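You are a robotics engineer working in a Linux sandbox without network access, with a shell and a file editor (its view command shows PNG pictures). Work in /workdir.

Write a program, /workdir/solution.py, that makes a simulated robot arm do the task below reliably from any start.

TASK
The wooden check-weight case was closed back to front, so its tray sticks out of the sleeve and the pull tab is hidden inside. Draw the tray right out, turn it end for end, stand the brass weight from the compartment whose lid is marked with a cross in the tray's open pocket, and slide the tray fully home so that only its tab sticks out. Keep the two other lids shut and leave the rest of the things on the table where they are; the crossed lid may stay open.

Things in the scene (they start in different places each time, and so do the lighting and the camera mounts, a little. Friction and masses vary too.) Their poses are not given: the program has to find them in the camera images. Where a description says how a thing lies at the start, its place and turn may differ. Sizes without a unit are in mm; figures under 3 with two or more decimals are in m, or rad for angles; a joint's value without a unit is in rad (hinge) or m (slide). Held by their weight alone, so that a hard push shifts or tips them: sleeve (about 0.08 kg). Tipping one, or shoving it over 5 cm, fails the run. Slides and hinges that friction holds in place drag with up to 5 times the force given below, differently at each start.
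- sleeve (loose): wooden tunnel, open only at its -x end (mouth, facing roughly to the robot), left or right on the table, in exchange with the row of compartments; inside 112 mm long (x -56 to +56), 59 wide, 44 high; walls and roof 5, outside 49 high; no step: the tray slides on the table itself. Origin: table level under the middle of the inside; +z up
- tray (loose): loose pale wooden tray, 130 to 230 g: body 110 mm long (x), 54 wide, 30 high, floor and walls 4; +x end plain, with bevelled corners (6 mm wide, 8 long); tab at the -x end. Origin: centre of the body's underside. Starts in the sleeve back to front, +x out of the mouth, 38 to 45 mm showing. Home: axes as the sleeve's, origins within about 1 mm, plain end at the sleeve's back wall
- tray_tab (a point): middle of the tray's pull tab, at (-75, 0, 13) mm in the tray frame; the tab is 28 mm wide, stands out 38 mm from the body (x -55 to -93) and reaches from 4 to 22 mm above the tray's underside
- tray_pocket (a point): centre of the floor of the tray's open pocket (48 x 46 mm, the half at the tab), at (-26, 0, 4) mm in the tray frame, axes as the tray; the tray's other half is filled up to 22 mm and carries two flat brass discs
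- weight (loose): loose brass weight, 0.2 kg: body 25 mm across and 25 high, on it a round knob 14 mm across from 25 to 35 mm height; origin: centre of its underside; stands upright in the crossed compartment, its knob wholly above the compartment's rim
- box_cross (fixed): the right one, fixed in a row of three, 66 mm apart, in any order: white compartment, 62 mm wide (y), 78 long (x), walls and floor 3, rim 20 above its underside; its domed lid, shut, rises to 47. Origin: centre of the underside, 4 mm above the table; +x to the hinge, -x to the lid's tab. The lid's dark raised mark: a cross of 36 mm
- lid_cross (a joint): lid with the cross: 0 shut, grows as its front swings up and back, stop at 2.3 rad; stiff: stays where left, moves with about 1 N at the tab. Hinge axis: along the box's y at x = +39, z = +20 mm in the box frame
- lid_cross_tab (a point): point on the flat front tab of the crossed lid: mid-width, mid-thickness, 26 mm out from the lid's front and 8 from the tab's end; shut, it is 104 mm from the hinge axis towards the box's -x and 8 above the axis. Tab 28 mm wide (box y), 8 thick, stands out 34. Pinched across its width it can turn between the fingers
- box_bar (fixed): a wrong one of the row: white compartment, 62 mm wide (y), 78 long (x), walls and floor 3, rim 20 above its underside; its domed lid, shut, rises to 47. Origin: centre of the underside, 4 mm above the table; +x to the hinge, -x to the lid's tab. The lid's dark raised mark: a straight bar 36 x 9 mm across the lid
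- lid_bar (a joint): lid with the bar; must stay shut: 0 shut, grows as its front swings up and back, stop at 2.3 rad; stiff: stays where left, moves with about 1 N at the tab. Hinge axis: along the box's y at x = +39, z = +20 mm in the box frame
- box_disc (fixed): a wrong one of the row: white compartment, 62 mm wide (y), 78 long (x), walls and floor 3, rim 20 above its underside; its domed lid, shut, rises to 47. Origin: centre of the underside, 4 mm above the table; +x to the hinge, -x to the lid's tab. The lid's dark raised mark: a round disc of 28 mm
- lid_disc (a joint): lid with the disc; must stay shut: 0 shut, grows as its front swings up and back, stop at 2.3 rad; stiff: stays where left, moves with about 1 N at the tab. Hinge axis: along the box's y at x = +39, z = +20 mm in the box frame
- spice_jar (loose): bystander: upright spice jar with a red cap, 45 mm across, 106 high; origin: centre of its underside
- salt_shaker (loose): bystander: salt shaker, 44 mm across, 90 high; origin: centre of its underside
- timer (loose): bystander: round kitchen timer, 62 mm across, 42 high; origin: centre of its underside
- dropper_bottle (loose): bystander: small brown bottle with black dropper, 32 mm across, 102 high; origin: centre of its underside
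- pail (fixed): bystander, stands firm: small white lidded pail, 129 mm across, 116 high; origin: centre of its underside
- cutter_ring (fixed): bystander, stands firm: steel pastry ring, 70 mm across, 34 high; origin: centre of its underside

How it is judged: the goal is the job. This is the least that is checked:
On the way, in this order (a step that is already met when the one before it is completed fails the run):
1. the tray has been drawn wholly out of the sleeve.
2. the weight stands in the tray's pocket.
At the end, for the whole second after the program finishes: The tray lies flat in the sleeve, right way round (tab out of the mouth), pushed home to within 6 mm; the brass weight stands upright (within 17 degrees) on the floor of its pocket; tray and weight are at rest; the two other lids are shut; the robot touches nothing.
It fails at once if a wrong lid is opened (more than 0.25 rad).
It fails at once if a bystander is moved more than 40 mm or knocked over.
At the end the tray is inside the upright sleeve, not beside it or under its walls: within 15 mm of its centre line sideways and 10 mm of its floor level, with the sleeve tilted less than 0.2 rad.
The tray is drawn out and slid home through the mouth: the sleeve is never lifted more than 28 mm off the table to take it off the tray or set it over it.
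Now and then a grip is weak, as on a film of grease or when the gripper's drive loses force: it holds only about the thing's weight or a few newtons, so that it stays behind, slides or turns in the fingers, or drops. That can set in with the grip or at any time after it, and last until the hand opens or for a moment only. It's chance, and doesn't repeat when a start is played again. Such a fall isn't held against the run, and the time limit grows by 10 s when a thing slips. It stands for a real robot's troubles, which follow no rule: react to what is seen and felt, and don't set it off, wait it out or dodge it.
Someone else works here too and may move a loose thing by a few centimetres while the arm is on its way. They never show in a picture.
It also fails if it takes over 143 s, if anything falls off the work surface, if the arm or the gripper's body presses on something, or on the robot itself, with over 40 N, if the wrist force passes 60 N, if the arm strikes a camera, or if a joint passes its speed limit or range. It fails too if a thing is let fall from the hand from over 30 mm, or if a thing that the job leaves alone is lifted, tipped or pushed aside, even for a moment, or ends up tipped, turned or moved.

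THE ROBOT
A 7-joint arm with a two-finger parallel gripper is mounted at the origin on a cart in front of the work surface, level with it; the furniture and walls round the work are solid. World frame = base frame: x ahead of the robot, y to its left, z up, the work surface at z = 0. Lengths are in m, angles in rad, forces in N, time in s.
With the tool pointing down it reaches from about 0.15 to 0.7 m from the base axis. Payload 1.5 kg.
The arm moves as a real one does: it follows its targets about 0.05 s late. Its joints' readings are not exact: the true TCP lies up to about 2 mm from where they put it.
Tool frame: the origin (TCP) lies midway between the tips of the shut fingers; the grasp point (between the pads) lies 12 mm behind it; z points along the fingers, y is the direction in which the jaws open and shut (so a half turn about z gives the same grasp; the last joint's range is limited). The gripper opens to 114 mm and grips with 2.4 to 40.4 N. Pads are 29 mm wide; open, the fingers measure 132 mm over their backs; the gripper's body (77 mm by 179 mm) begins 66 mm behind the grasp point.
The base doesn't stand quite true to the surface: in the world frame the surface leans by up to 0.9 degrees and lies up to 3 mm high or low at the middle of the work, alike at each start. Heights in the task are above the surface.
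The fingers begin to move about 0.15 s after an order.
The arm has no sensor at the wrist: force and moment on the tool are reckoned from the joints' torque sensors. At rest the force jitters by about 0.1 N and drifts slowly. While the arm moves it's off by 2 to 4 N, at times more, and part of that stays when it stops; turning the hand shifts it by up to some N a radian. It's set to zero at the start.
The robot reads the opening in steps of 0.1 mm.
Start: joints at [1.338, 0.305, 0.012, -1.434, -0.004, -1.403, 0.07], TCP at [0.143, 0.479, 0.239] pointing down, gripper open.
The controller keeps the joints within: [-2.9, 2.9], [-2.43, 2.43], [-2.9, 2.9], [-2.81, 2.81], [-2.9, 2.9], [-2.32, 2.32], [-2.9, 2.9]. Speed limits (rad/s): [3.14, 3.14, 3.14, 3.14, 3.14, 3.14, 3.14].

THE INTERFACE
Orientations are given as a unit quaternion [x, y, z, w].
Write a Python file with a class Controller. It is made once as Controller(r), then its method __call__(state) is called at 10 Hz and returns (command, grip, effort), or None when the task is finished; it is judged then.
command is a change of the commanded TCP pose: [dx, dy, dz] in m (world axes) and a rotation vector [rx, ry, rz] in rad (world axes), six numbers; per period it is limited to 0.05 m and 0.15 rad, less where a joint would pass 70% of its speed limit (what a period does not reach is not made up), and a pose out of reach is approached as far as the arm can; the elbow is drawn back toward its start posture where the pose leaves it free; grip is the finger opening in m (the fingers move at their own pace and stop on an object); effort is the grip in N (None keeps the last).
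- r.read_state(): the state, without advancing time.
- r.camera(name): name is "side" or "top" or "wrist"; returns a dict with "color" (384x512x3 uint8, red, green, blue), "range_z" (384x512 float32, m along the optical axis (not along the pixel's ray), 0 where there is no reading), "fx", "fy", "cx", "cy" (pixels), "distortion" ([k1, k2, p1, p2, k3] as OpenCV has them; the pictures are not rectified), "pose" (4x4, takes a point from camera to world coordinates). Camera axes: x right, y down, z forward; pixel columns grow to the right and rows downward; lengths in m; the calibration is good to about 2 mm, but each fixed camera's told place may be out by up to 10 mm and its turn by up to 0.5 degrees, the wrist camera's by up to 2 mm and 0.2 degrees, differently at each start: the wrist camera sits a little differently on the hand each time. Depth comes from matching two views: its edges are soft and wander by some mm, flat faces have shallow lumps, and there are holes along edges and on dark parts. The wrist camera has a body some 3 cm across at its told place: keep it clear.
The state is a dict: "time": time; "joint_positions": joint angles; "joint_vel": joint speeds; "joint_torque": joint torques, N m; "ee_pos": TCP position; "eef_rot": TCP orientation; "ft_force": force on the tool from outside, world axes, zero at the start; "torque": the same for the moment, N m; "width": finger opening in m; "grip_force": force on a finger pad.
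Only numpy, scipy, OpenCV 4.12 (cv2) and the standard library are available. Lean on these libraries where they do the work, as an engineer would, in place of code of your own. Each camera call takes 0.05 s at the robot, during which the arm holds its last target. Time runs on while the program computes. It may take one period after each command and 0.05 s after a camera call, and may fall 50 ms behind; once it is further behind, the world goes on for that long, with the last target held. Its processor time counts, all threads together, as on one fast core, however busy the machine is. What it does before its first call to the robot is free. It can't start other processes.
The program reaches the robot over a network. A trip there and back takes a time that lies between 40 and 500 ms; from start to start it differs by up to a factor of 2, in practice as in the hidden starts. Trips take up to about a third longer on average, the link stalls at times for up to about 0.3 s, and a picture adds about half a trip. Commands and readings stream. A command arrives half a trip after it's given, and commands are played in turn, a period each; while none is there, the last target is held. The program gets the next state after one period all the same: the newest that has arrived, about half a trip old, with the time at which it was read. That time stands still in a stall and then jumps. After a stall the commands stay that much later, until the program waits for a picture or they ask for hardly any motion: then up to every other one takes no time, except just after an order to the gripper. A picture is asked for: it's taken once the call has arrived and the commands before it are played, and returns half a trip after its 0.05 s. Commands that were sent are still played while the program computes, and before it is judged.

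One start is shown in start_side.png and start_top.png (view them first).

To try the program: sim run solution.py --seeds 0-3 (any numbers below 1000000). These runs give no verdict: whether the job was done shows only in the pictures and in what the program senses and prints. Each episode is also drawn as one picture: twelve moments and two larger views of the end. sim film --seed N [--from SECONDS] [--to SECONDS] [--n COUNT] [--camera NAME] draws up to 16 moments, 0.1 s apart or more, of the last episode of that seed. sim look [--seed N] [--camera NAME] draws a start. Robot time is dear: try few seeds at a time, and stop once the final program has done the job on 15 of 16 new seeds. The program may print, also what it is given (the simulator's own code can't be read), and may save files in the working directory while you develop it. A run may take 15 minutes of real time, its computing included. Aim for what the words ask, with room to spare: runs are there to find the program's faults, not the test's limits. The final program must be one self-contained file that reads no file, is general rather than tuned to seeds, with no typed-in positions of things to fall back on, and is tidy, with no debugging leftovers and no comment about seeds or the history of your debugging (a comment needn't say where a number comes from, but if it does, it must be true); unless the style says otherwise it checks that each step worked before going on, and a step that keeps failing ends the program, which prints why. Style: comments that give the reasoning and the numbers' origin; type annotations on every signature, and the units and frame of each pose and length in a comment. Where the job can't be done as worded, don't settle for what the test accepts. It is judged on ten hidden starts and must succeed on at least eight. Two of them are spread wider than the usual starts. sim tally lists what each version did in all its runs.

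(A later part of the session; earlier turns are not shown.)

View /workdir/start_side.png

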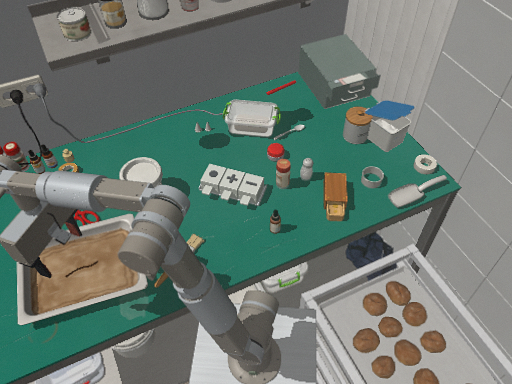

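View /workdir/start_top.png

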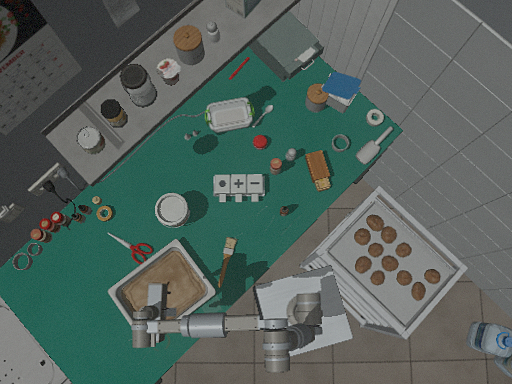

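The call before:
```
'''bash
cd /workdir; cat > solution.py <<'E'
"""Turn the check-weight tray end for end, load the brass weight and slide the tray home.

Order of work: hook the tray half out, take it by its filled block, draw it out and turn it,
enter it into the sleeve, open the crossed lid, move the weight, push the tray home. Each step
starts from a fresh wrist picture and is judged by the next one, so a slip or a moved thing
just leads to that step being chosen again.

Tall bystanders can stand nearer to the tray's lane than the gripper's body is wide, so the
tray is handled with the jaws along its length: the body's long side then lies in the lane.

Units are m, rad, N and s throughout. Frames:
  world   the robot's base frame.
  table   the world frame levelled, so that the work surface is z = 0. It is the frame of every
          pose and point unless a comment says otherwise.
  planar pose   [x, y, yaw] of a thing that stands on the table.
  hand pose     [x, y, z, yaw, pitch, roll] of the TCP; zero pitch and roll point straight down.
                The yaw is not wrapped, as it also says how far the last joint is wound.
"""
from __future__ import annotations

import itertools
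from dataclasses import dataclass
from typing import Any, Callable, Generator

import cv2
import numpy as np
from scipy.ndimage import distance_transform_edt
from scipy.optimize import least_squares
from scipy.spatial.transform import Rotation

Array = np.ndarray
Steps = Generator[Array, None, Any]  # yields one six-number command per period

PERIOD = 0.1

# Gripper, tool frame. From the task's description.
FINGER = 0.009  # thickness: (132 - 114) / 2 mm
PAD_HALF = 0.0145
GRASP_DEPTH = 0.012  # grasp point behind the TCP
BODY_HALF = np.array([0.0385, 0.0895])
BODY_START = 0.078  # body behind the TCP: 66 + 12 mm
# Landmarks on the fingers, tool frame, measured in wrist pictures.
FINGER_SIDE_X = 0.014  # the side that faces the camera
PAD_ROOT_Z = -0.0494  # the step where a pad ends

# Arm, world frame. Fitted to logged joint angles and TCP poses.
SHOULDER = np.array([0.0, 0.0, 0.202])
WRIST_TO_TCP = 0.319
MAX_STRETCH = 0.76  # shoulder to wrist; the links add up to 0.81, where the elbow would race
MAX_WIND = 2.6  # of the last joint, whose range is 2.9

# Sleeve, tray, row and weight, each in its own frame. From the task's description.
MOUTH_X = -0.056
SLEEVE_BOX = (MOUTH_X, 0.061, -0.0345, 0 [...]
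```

View /workdir/m.png

```text
[ 0.512  0.092 -0.2  ] [ 0.54  -0.172  0.2  ] 0.5523073673248291
[ 0.0016 -0.0005 -0.0002]
0 True [ 0.5055  0.0981 -0.288 ] [-0.0392  0.0007 -3.1267] 0.03280973434448242 0.5004072189331055
1 True [ 0.5052  0.0991 -0.2888] [-0.0391  0.0007 -3.1316] 0.09435820579528809 0.5184547901153564
[ 0.53   -0.1664  0.1842] [ 0.5421 -0.2313  0.1842] 0.04542129328163774
2 False [ 0.5052  0.0991 -0.2888] [-0.0391  0.0007 -3.1316] 0.03657412528991699 0.4166531562805176
3 False [ 0.5052  0.0991 -0.2888] [-0.0391  0.0007 -3.1316] 0.09599590301513672 0.3364720344543457
4 True [ 0.5095  0.096  -0.2946] [-0.046  -0.0135  2.7774] 0.02940845489501953 0.44071483612060547
5 False [ 0.5095  0.096  -0.2946] [-0.046  -0.0135  2.7774] 0.04566383361816406 0.4313230514526367
6 True [ 0.5056  0.0972 -0.2857] [-0.0665 -0.0276  1.581 ] 0.04079318046569824 0.5659060478210449
7 True [ 0.5065  0.0969 -0.2914] [-0.0673  0.0281 -1.5599] 0.0725865364074707 0.46077656745910645
[ 0.5311 -0.1665  0.1845] [ 0.5432 -0.2314  0.1845] 0.04315259152048459
(Grip(x=0.0265, z=0.013, yaw=1.5707963267948966, width=0.057), 0.004, -2) 0.45581984519958496
```

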